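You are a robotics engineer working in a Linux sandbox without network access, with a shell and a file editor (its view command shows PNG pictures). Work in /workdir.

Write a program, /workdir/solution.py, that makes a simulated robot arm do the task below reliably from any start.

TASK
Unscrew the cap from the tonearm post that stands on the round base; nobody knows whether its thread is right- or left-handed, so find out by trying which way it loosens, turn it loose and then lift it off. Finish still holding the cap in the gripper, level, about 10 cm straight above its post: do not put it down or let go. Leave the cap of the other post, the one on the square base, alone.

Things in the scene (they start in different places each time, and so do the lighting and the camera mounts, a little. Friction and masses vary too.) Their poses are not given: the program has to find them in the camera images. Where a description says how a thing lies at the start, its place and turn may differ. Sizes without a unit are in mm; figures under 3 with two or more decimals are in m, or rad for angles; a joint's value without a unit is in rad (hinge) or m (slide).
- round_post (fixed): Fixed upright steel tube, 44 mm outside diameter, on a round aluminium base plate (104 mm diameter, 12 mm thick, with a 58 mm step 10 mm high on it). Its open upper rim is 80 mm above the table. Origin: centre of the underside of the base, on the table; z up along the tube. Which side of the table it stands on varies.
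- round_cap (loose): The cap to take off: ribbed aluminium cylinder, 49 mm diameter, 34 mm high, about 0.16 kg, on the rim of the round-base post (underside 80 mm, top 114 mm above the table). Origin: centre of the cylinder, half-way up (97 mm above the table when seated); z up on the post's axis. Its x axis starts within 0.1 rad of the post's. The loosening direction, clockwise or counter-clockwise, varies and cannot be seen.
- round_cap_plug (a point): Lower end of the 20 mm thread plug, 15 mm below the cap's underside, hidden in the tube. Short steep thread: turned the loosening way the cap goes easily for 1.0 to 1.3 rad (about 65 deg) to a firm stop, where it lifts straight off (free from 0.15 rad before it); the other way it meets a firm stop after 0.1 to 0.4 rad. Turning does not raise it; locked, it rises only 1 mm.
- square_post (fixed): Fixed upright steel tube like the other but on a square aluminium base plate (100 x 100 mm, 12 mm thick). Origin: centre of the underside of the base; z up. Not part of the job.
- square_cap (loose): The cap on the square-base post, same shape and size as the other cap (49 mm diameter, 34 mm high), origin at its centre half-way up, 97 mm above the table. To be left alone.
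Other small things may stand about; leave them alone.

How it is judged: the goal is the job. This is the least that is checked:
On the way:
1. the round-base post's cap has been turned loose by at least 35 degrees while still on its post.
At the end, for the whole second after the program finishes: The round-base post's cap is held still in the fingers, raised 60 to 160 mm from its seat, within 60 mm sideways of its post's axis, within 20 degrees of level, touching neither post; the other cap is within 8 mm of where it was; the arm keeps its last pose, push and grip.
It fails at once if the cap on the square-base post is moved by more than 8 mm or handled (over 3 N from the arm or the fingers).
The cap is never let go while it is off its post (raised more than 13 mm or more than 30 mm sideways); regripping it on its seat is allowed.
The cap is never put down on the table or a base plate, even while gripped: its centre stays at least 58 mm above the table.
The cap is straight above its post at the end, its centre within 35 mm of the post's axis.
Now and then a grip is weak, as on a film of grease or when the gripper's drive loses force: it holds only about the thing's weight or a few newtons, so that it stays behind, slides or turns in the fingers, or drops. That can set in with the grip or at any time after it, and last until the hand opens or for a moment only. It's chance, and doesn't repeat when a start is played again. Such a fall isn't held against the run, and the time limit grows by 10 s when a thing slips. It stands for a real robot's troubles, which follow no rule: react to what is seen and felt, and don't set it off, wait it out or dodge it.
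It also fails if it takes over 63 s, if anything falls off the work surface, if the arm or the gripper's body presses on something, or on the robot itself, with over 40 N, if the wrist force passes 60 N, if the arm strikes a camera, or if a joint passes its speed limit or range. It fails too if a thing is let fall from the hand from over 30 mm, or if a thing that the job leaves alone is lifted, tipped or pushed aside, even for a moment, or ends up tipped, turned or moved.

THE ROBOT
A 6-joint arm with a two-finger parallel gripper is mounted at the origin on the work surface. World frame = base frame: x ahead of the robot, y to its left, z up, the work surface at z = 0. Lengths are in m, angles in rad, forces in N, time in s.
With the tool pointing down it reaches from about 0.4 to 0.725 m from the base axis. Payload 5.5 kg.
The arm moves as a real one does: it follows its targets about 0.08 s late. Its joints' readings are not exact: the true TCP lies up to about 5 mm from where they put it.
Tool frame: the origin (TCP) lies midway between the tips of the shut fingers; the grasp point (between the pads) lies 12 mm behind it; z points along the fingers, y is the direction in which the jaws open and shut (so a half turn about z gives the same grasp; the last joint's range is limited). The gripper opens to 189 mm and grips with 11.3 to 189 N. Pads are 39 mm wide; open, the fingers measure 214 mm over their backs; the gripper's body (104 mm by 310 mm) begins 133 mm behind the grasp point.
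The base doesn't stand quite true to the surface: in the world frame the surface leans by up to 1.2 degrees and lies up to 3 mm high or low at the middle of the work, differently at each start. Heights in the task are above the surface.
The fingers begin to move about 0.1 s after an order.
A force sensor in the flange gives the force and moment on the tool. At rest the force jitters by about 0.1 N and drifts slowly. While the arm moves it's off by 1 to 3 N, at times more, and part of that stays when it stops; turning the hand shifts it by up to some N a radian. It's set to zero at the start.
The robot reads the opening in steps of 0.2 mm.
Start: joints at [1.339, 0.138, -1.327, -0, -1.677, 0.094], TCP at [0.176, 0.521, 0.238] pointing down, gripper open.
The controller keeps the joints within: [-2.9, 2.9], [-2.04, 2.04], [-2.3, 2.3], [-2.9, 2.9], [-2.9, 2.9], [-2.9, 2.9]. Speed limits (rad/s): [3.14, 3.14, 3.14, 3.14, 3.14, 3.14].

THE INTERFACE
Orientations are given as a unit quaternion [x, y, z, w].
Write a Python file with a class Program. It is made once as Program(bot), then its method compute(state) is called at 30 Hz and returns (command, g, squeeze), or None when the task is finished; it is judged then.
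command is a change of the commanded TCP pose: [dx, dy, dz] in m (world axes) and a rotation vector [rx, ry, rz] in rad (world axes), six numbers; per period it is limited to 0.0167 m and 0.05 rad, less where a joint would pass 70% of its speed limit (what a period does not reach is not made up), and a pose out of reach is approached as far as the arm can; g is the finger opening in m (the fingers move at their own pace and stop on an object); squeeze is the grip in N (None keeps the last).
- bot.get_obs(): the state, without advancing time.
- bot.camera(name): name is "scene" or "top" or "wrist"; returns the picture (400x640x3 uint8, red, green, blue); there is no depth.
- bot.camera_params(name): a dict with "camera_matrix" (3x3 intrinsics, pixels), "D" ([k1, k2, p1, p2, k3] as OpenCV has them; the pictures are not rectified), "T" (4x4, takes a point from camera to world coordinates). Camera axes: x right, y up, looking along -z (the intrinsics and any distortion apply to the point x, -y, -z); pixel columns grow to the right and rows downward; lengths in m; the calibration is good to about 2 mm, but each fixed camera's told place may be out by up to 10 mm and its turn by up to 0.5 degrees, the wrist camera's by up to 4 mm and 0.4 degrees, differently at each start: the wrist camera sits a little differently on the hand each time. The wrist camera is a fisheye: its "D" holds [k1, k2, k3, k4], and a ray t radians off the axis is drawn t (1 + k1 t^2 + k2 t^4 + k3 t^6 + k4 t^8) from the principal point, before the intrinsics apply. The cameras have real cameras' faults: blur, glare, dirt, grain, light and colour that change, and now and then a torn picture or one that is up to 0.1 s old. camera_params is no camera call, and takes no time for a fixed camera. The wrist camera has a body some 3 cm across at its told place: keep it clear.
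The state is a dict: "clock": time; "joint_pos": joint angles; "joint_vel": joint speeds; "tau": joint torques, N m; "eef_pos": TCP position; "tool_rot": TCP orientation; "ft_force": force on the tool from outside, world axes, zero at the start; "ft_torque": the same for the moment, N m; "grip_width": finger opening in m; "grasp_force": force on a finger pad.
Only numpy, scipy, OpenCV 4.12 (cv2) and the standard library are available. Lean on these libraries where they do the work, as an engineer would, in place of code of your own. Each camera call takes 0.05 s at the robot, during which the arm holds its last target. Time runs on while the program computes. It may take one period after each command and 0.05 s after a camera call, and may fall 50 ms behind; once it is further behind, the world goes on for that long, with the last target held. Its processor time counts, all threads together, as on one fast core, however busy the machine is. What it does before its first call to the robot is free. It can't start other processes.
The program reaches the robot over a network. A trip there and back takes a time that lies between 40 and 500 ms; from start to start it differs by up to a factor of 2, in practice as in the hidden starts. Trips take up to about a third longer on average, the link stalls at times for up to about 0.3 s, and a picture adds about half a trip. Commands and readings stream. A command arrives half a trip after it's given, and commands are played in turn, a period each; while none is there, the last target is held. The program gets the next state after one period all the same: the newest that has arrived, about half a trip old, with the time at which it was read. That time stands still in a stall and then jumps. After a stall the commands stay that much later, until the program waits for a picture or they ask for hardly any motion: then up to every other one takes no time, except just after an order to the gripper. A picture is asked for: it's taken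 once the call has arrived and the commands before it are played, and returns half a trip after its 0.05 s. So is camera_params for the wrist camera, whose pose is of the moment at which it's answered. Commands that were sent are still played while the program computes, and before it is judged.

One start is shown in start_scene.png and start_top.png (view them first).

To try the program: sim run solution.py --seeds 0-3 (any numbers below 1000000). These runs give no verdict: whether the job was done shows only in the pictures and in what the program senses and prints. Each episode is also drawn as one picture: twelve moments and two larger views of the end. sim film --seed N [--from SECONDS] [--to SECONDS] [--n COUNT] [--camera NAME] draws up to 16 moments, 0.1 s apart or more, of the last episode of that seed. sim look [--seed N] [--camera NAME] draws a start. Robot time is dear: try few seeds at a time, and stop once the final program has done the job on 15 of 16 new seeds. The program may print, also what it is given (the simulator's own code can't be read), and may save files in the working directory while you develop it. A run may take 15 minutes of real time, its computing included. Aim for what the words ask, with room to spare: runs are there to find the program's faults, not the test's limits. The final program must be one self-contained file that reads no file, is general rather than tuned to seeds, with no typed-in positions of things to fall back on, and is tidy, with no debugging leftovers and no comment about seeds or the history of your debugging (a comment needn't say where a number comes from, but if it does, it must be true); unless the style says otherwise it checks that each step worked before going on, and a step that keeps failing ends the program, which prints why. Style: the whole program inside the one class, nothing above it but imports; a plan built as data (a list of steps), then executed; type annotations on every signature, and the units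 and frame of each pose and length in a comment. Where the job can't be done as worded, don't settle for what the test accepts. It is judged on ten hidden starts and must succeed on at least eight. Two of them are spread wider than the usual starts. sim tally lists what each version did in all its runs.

View /workdir/start_scene.png

View /workdir/start_top.png

```bash
cd /workdir; ls -la; sim --help; sim run --help; sim look --help; sim film --help; nproc; python3 -c "import numpy,scipy,cv2;print(numpy.__version__,scipy.__version__,cv2.__version__)"; python3 -c "import matplotlib"
```

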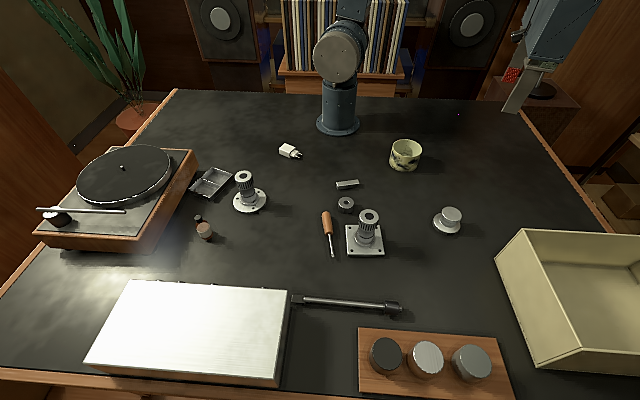

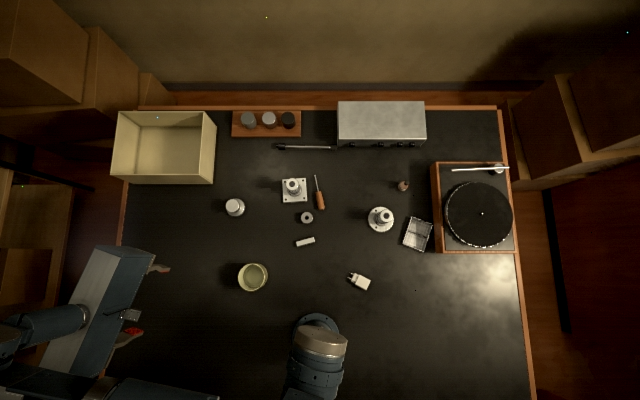

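```text
total 624
drwxr-xr-x  3 agent agent   4096 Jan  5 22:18 .
drwxr-xr-x 23 root  root    4096 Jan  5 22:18 ..
drwxr-xr-x  2 agent agent   4096 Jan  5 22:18 pics
-rw-r--r--  1 agent agent 310455 Jan  1  1970 start_scene.png
-rw-r--r--  1 agent agent 311502 Jan  1  1970 start_top.png
usage: sim [-h] {run,look,film,tally} ...

positional arguments:
  {run,look,film,tally}

options:
  -h, --help            show this help message and exit
usage: sim run [-h] [--seeds SEEDS] [--film] program

positional arguments:
  program

options:
  -h, --help     show this help message and exit
  --seeds SEEDS
  --film
usage: sim look [-h] [--seed SEED] [--camera CAMERA]

options:
  -h, --help       show this help message and exit
  --seed SEED
  --camera CAMERA
usage: sim film [-h] [--seed SEED] [--from START] [--to STOP] [--n N]
                [--camera CAMERA]

options:
  -h, --help       show this help message and exit
  --seed SEED
  --from START
  --to STOP
  --n N
  --camera CAMERA
4
2.3.5 1.16.1 4.12.0
Traceback (most recent call last):
  File "<string>", line 1, in <module>
    import matplotlib
ModuleNotFoundError: No module named 'matplotlib'
```

```bash
cd /workdir; for s in 1 2 3 4 5 6; do for c in top scene; do sim look --seed $s --camera $c; done; done; sim look --seed 1 --camera wrist; ls pics; sim tally
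```

```text
picture: /workdir/pics/look_1.png
picture: /workdir/pics/look_2.png
picture: /workdir/pics/look_3.png
picture: /workdir/pics/look_4.png
picture: /workdir/pics/look_5.png
picture: /workdir/pics/look_6.png
picture: /workdir/pics/look_7.png
picture: /workdir/pics/look_8.png
picture: /workdir/pics/look_9.png
picture: /workdir/pics/look_10.png
picture: /workdir/pics/look_11.png
picture: /workdir/pics/look_12.png
picture: /workdir/pics/look_13.png
look_1.png
look_10.png
look_11.png
look_12.png
look_13.png
look_2.png
look_3.png
look_4.png
look_5.png
look_6.png
look_7.png
look_8.png
look_9.png
no runs yet
```

```bash
cd /workdir; python3 -c "
import cv2,numpy as np
I=[cv2.imread(f'pics/look_{i}.png') for i in range(1,14)]
print(I[0].shape)
cv2.imwrite('m1.png',np.vstack([np.hstack(I[i:i+2]) for i in (0,2,4)]))
cv2.imwrite('m2.png',np.vstack([np.hstack(I[i:i+2]) for i in (6,8,10)]))
"
```

View /workdir/m1.png

View /workdir/m2.png

View /workdir/pics/look_13.png

```text
(400, 640, 3)
```

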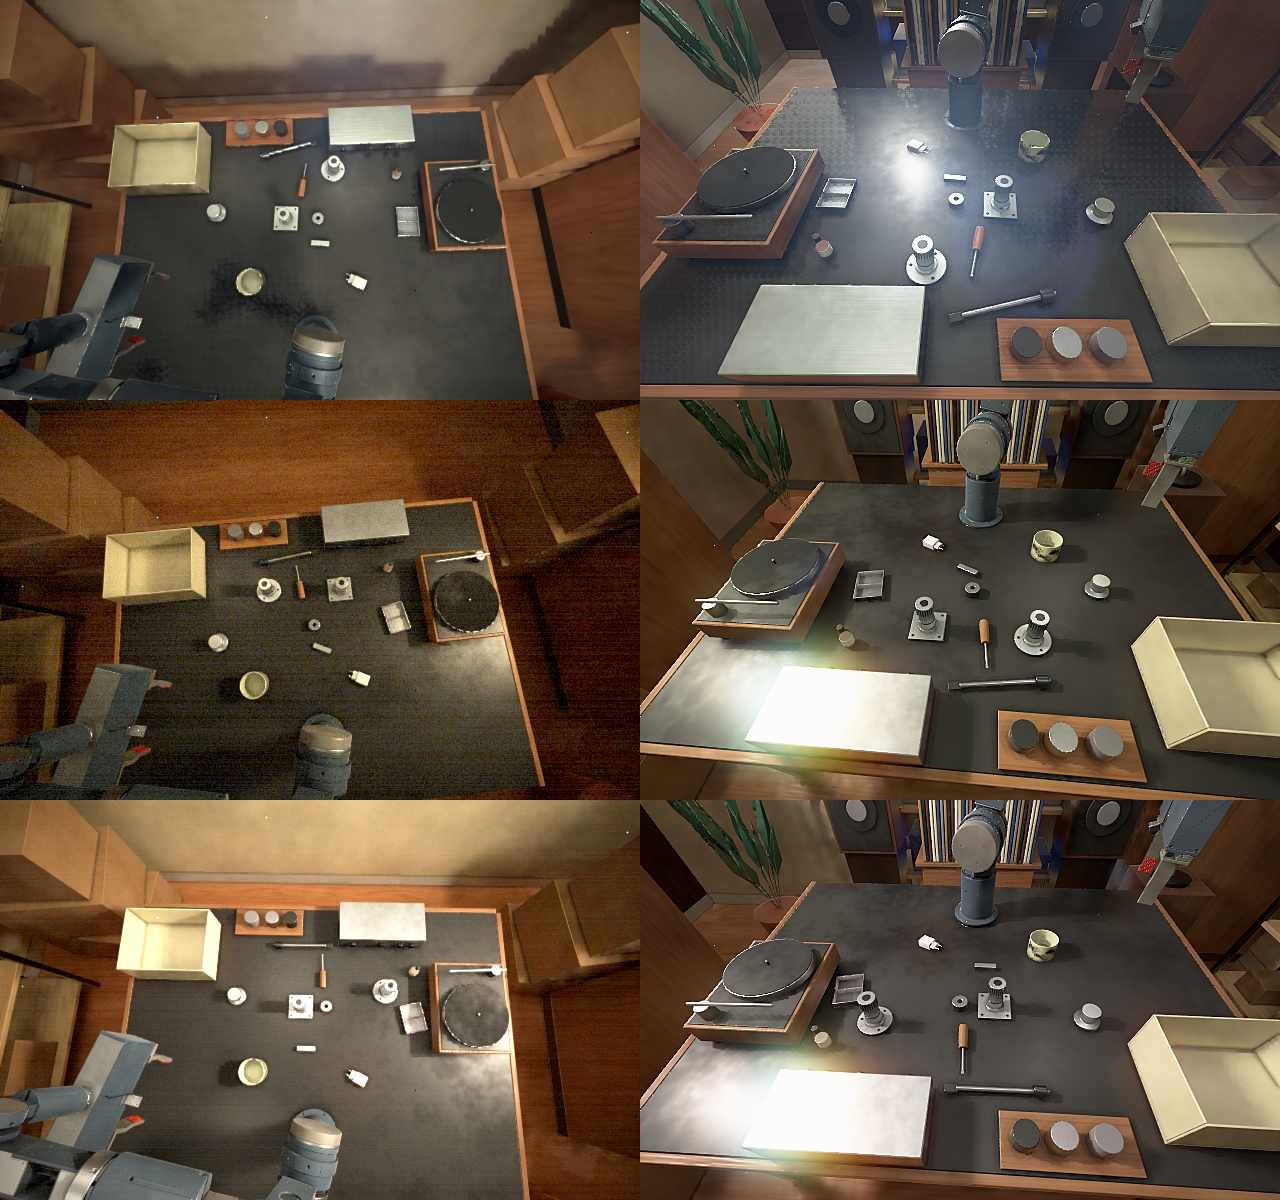

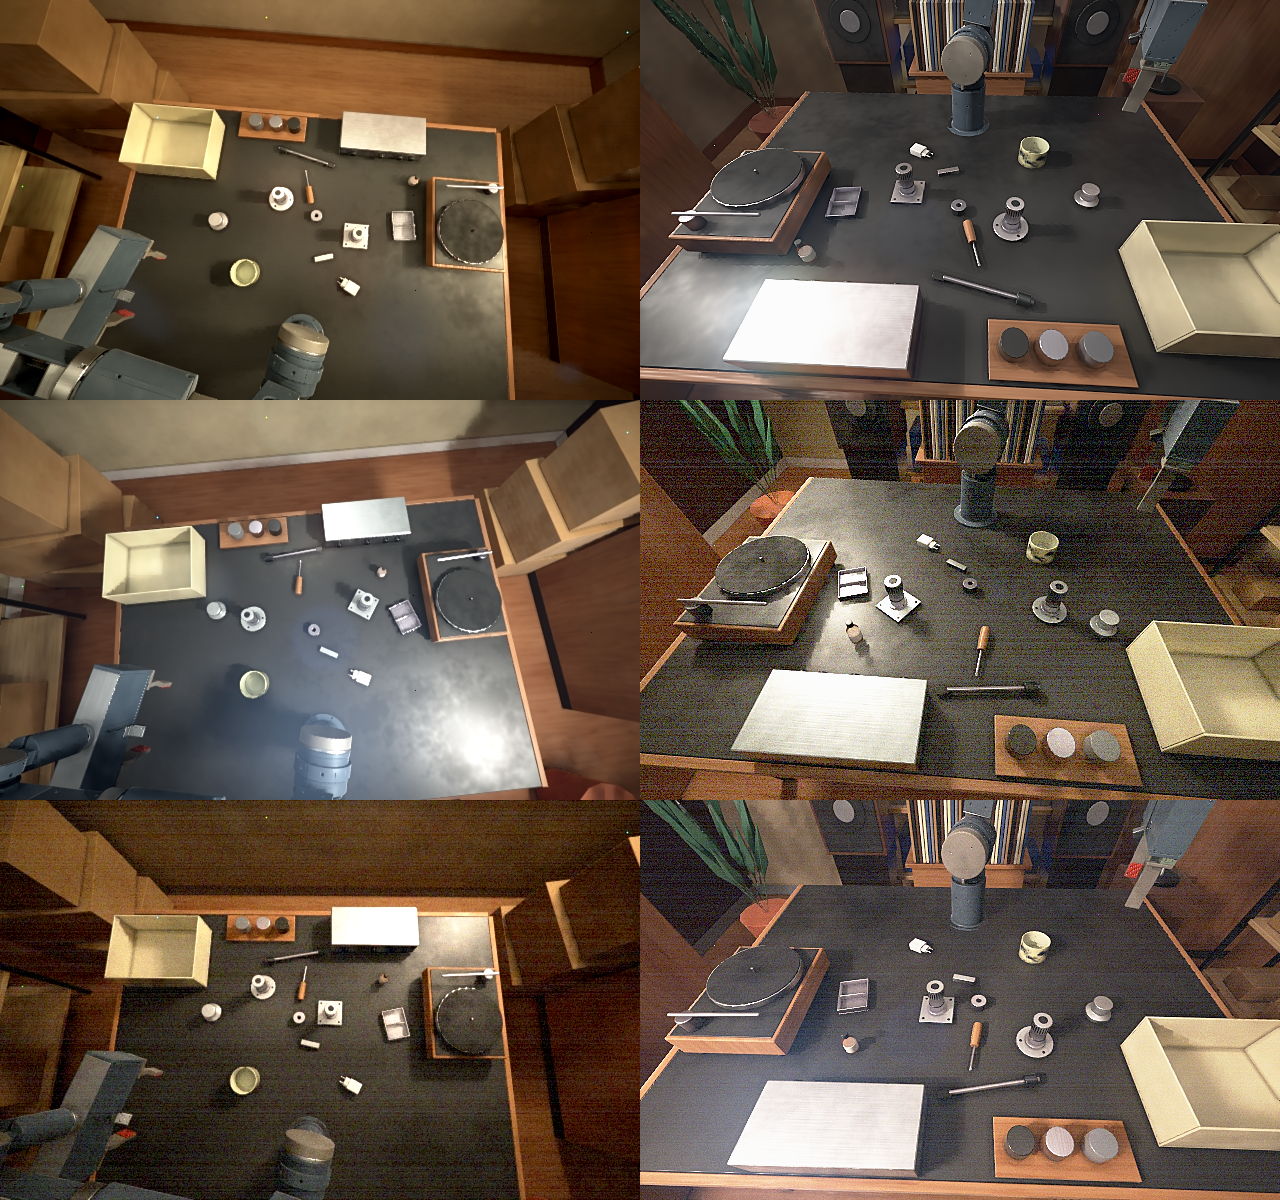

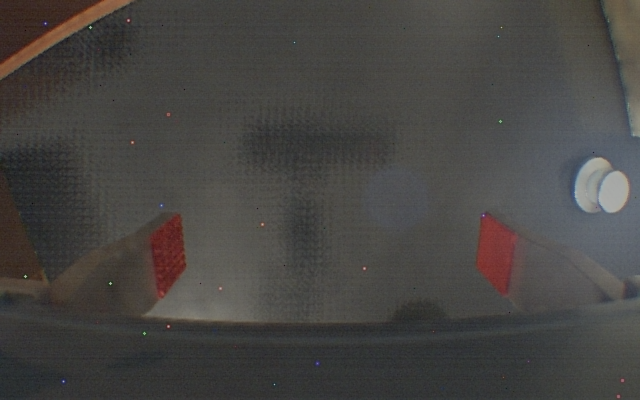

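```bash
cd /workdir; mkdir -p data dev; cat > dev/grab.py <<'E'
import numpy as np, pickle, time, os
class Program:
    def __init__(self, bot):
        self.bot=bot
    def compute(self, s):
        d={'s':s}
        for c in ('top','scene','wrist'):
            d[c]=self.bot.camera(c); d[c+'_p']=self.bot.camera_params(c)
            print(c, self.bot.get_obs()['clock'])
        n='data/g_%d.pkl'%(time.time()*1000)
        pickle.dump(d,open(n,'wb'))
        np.set_printoptions(precision=4,suppress=True)
        print(n)
        if os.environ.get('V',1):
            print(s)
            for c in ('top','scene','wrist'): print(d[c+'_p'])
        return None
E
time sim run dev/grab.py --seeds 0-1; ls data
```

```text
seed 0: ran (1.76 s)
  peaks (forces smoothed over 0.04 s; joint_speed as a share of its limit): {'wrist_N': 0.06, 'joint_speed': 0.0}
  printed:
    top 0.1
    scene 0.225
    wrist 0.4333
    data/g_1799187559124.pkl
    {'clock': 0.0, 'joint_pos': array([ 1.3386,  0.138 , -1.3278,  0.0001, -1.6767,  0.0936]), 'joint_vel': array([ 0.0012, -0.0009, -0.0025, -0.0008, -0.0023, -0.    ]), 'tau': array([ -0.0948, -71.449 ,  49.5894,  -3.3954,  -0.1863,   0.0029]), 'eef_pos': array([0.1759, 0.5209, 0.2381]), 'tool_rot': array([ 0.8124,  0.5831, -0.0004,  0.0002]), 'ft_force': array([0., 0., 0.]), 'ft_torque': array([-0.    , -0.0006,  0.0004]), 'grasp_force': 0.0, 'grip_width': 0.188587}
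    {'camera_matrix': array([[291.7278,   0.    , 318.5   ],
           [  0.    , 291.7278, 200.0944],
           [  0.    ,   0.    ,   1.    ]]), 'D': array([0., 0., 0., 0., 0.]), 'T': array([[-0.0279,  0.9768, -0.2124,  0.2932],
           [-0.9995, -0.0301, -0.0074, -0.0513],
           [-0.0136,  0.2121,  0.9772,  1.2042],
           [ 0.    ,  0.    ,  0.    ,  1.    ]])}
    {'camera_matrix': array([[280.5926,   0.    , 319.5   ],
           [  0.    , 280.5926, 199.5   ],
           [  0.    ,   0.    ,   1.    ]]), 'D': array([ 0.003 , -0.0001,  0.    ,  0.    ,  0.    ]), 'T': array([[-0.0666, -0.7721,  0.632 ,  1.031 ],
           [ 0.9976, -0.0641,  0.0268, -0.006 ],
           [ 0.0198,  0.6322,  0.7745,  0.71  ],
           [ 0.    ,  0.    ,  0.    ,  1.    ]])}
    {'camera_matrix': array([[419.3,   0. , 319.5],
           [  0. , 419. , 199.5],
           [  0. ,   0. ,   1. ]]), 'D': array([-0.012,  0.   ,  0.   ,  0.   ]), 'T': array([[ 0.9472,  0.3125,  0.0719,  0.1922],
           [-0.3207,  0.923 ,  0.2126,  0.599 ],
           [ 0.0001, -0.2244,  0.9745,  0.4818],
           [ 0.    ,  0.    ,  0.    ,  1.    ]])}
seed 1: ran (1.76 s)
  peaks (forces smoothed over 0.04 s; joint_speed as a share of its limit): {'wrist_N': 0.05, 'joint_speed': 0.0}
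  printed:
    top 0.1
    scene 0.225
    wrist 0.4333
    data/g_1799187558203.pkl
    {'clock': 0.0, 'joint_pos': array([ 1.3386,  0.138 , -1.3278,  0.0001, -1.6767,  0.0936]), 'joint_vel': array([-0.0003,  0.0004, -0.0017, -0.0002,  0.0017,  0.0021]), 'tau': array([ -0.9257, -70.2529,  49.7178,  -2.7612,  -0.0259,   0.0068]), 'eef_pos': array([0.1759, 0.5209, 0.238 ]), 'tool_rot': array([ 0.8124,  0.5831, -0.0004,  0.0003]), 'ft_force': array([0., 0., 0.]), 'ft_torque': array([0.0069, 0.0046, 0.0026]), 'grasp_force': 0.0, 'grip_width': 0.188587}
    {'camera_matrix': array([[291.7278,   0.    , 318.5   ],
           [  0.    , 291.7278, 200.0944],
           [  0.    ,   0.    ,   1.    ]]), 'D': array([0., 0., 0., 0., 0.]), 'T': array([[-0.0395,  0.978 , -0.2046,  0.2906],
           [-0.9992, -0.0409, -0.0022, -0.0244],
           [-0.0105,  0.2044,  0.9788,  1.2234],
           [ 0.    ,  0.    ,  0.    ,  1.    ]])}
    {'camera_matrix': array([[280.5926,   0.    , 319.5   ],
           [  0.    , 280.5926, 199.5   ],
           [  0.    ,   0.    ,   1.    ]]), 'D': array([ 0.003 , -0.0001,  0.    ,  0.    ,  0.    ]), 'T': array([[-0.0083, -0.7475,  0.6642,  1.0462],
           [ 0.9999, -0.0114, -0.0003, -0.0176],
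           [ 0.0078,  0.6642,  0.7475,  0.6564],
           [ 0.    ,  0.    ,  0.    ,  1.    ]])}
    {'camera_matrix': array([[419.3,   0. , 319.5],
           [  0. , 419. , 199.5],
           [  0. ,   0. ,   1. ]]), 'D': array([-0.012,  0.   ,  0.   ,  0.   ]), 'T': array([[ 0.9472,  0.3125,  0.0719,  0.1922],
           [-0.3207,  0.923 ,  0.2126,  0.599 ],
           [ 0.0001, -0.2245,  0.9745,  0.4818],
           [ 0.    ,  0.    ,  0.    ,  1.    ]])}
2 run
g_1799187558203.pkl
g_1799187559124.pkl

real	0m3.346s
user	0m0.022s
sys	0m0.004s
```

```bash
cd /workdir; cat > dev/grab.py <<'E'
import numpy as np, pickle, time, os
class Program:
    def __init__(self, bot):
        self.bot=bot
    def compute(self, s):
        d={'s':s}
        for c in ('top','scene'):
            d[c]=self.bot.camera(c); d[c+'_p']=self.bot.camera_params(c)
        n='data/g_%d.pkl'%(time.time()*1e6)
        pickle.dump(d,open(n,'wb'))
        print(n, self.bot.get_obs()['clock'])
        return None
E
mv data/g_1799187559124.pkl data/s0.pkl; mv data/g_1799187558203.pkl data/s1.pkl
sim run dev/grab.py --seeds 2-13 > o.txt; python3 - <<'E'
import re,os
t=open('o.txt').read()
for m in re.finditer(r'seed (\d+): ran \((.*?)\).*?(data/g_\d+.pkl) (\S+)',t,re.S):
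    print(m.groups()); os.rename(m[3],f'data/s{m[1]}.pkl')
E
cat > dev/rect.py <<'E'
import numpy as np,cv2,pickle
def proj(p,P):
    T=p['T'];c=(P.reshape(-1,3)-T[:3,3])@T[:3,:3]*[1,-1,-1]
    K=p['camera_matrix']
    return (c[:,:2]/c[:,2:]*[K[0,0],K[1,1]]+K[:2,2]).reshape(P.shape[:-1]+(2,)).astype('f4')
xs=np.arange(.3,.8,.002);ys=np.arange(-.4,.4,.002)
X,Y=np.meshgrid(xs,ys,indexing='ij')
rows=[]
for s in range(0,5):
    d=pickle.load(open(f'data/s{s}.pkl','rb'))
    rows.append(np.hstack([cv2.remap(d[c],proj(d[c+'_p'],np.dstack([X,Y,X*0+z])),None,cv2.INTER_CUBIC) for c in('top','scene') for z in (.012,.114)]))
cv2.imwrite('m1.png',np.vstack(rows))
E
python3 dev/rect.py
```

View /workdir/m1.png

```text
('2', '1.66 s', 'data/g_1799187581261356.pkl', '0.3333')
('3', '1.61 s', 'data/g_1799187581084209.pkl', '0.2667')
('4', '1.55 s', 'data/g_1799187581127957.pkl', '0.2333')
('5', '1.81 s', 'data/g_1799187581280739.pkl', '0.475')
('6', '1.6 s', 'data/g_1799187583543700.pkl', '0.2667')
('7', '1.62 s', 'data/g_1799187584320634.pkl', '0.2833')
('8', '1.6 s', 'data/g_1799187584367362.pkl', '0.2667')
('9', '1.57 s', 'data/g_1799187584781576.pkl', '0.2417')
('10', '1.67 s', 'data/g_1799187586608609.pkl', '0.325')
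('11', '1.63 s', 'data/g_1799187587494690.pkl', '0.3')
('12', '1.57 s', 'data/g_1799187587435424.pkl', '0.25')
('13', '1.57 s', 'data/g_1799187587954225.pkl', '0.2417')
```

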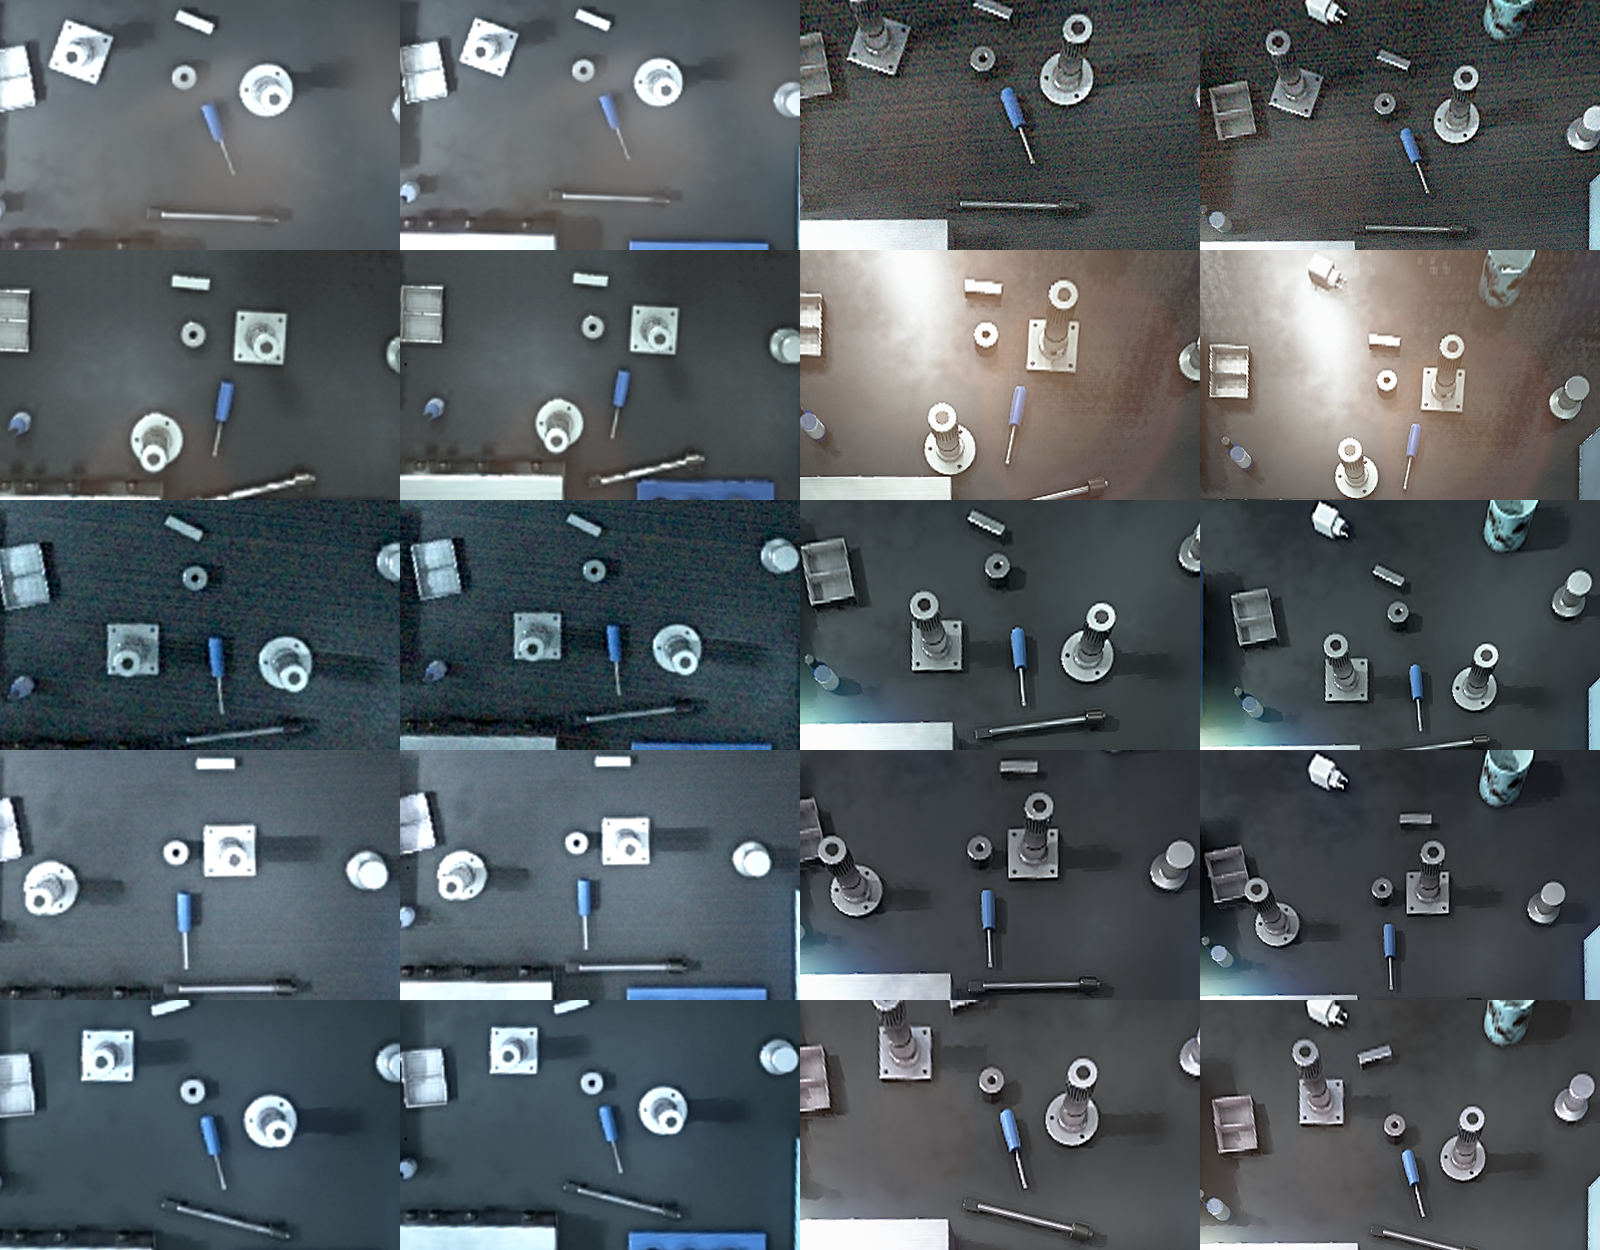

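```bash
cd /workdir; cat > dev/det.py <<'E'
import numpy as np,cv2,pickle,time,sys
from scipy import ndimage as ni
def proj(p,P):
    T=p['T'];c=(P.reshape(-1,3)-T[:3,3])@T[:3,:3]*[1,-1,-1]
    K=p['camera_matrix']
    return (c[:,:2]/c[:,2:]*[K[0,0],K[1,1]]+K[:2,2]).reshape(P.shape[:-1]+(2,)).astype('f4')
h=.003
xs=np.arange(.2,.85,h);ys=np.arange(-.55,.55,h)
X,Y=np.meshgrid(xs,ys,indexing='ij')
def field(img,p,z):
    g=cv2.cvtColor(img,cv2.COLOR_RGB2GRAY).astype('f4')
    r=cv2.remap(g,proj(p,np.dstack([X,Y,X*0+z])),None,cv2.INTER_LINEAR,borderMode=cv2.BORDER_REPLICATE)
    r=cv2.GaussianBlur(r,(0,0),.8)
    gx,gy=np.gradient(r);m=np.hypot(gx,gy);e=3*np.median(m)+1
    return gx/(m+e),gy/(m+e)
n=28;U,V=np.mgrid[-n:n+1,-n:n+1]*h
def match(f,sd):
    w=np.exp(-.5*(sd/(.7*h))**2);w/=w.sum();nx,ny=np.gradient(sd,h)
    return -(cv2.filter2D(f[0],-1,(w*nx).astype('f4'))+cv2.filter2D(f[1],-1,(w*ny).astype('f4')))
R=np.hypot(U,V)
for s in range(14):
    d=pickle.load(open(f'data/s{s}.pkl','rb'));t=time.process_time()
    rs=0;ss=0;cs=0
    for c in('top','scene'):
        b=field(d[c],d[c+'_p'],.012);k=field(d[c],d[c+'_p'],.114)
        ro=match(b,R-.052)
        sq=np.max([match(b,np.maximum(abs(U*np.cos(a)+V*np.sin(a)),abs(-U*np.sin(a)+V*np.cos(a)))-.05) for a in np.arange(8)*np.pi/16],0)
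        cap=ni.maximum_filter((match(k,R-.0245)+match(k,.0105-R))/2,3)
        rs=rs+ni.maximum_filter(ro+cap,9)/4;ss=ss+ni.maximum_filter(sq+cap,9)/4
    out=[]
    for m,o in((rs,ss),(ss,rs)):
        m=ni.gaussian_filter(m,1.5)
        for k in range(3):
            i=np.unravel_index(m.argmax(),m.shape);out.append('(%.3f %.3f) %.2f/%.2f'%(X[i],Y[i],m[i],o[i]));m[np.hypot(X-X[i],Y-Y[i])<.08]=0
        out.append('|')
    print(s,*out[:6],'%.2f'%(time.process_time()-t))
E
python3 dev/det.py
```

```text
0 (0.467 0.131) 0.74/0.59 (0.395 -0.241) 0.60/0.67 (0.227 0.254) 0.31/0.29 | (0.395 -0.241) 0.66/0.61 (0.467 0.131) 0.57/0.78 0.33
1 (0.689 -0.094) 0.74/0.60 (0.482 0.110) 0.67/0.76 (0.236 0.257) 0.27/0.27 | (0.482 0.110) 0.74/0.68 (0.689 -0.094) 0.59/0.76 0.17
2 (0.617 0.173) 0.76/0.60 (0.593 -0.130) 0.64/0.74 (0.239 0.254) 0.32/0.26 | (0.593 -0.130) 0.74/0.64 (0.617 0.173) 0.60/0.76 0.18
3 (0.578 -0.295) 0.79/0.60 (0.503 0.062) 0.67/0.79 (0.239 0.242) 0.32/0.29 | (0.503 0.062) 0.79/0.67 (0.578 -0.295) 0.60/0.80 0.18
4 (0.539 0.143) 0.86/0.63 (0.407 -0.187) 0.66/0.80 (0.224 0.251) 0.36/0.31 | (0.407 -0.190) 0.79/0.66 (0.539 0.143) 0.63/0.86 0.19
5 (0.491 0.239) 0.75/0.58 (0.506 -0.226) 0.66/0.73 (0.233 0.248) 0.34/0.30 | (0.506 -0.226) 0.73/0.66 (0.491 0.239) 0.58/0.75 0.19
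6 (0.611 0.197) 0.72/0.59 (0.506 -0.088) 0.63/0.74 (0.230 0.248) 0.32/0.26 | (0.506 -0.088) 0.74/0.63 (0.611 0.197) 0.59/0.72 0.19
7 (0.407 -0.118) 0.80/0.57 (0.464 0.299) 0.70/0.81 (0.230 0.248) 0.40/0.33 | (0.464 0.296) 0.81/0.70 (0.407 -0.118) 0.57/0.80 0.19
8 (0.488 -0.103) 0.83/0.60 (0.419 0.251) 0.73/0.84 (0.416 -0.340) 0.32/0.37 | (0.419 0.251) 0.83/0.73 (0.488 -0.103) 0.60/0.83 0.19
9 (0.512 -0.085) 0.67/0.49 (0.527 0.200) 0.55/0.68 (0.461 -0.376) 0.25/0.31 | (0.527 0.200) 0.67/0.55 (0.512 -0.088) 0.48/0.67 0.19
10 (0.554 -0.175) 0.81/0.59 (0.677 0.128) 0.66/0.78 (0.233 0.254) 0.35/0.29 | (0.677 0.128) 0.78/0.66 (0.554 -0.175) 0.59/0.81 0.19
11 (0.431 0.068) 0.78/0.56 (0.362 -0.331) 0.58/0.65 (0.230 0.242) 0.28/0.25 | (0.362 -0.331) 0.64/0.58 (0.431 0.068) 0.56/0.78 0.19
12 (0.563 0.329) 0.70/0.57 (0.548 -0.076) 0.64/0.74 (0.482 -0.355) 0.34/0.41 | (0.548 -0.076) 0.74/0.64 (0.560 0.332) 0.57/0.71 0.19
13 (0.488 -0.337) 0.74/0.55 (0.569 0.329) 0.56/0.68 (0.236 0.254) 0.32/0.28 | (0.569 0.326) 0.68/0.56 (0.488 -0.337) 0.55/0.74 0.19
```

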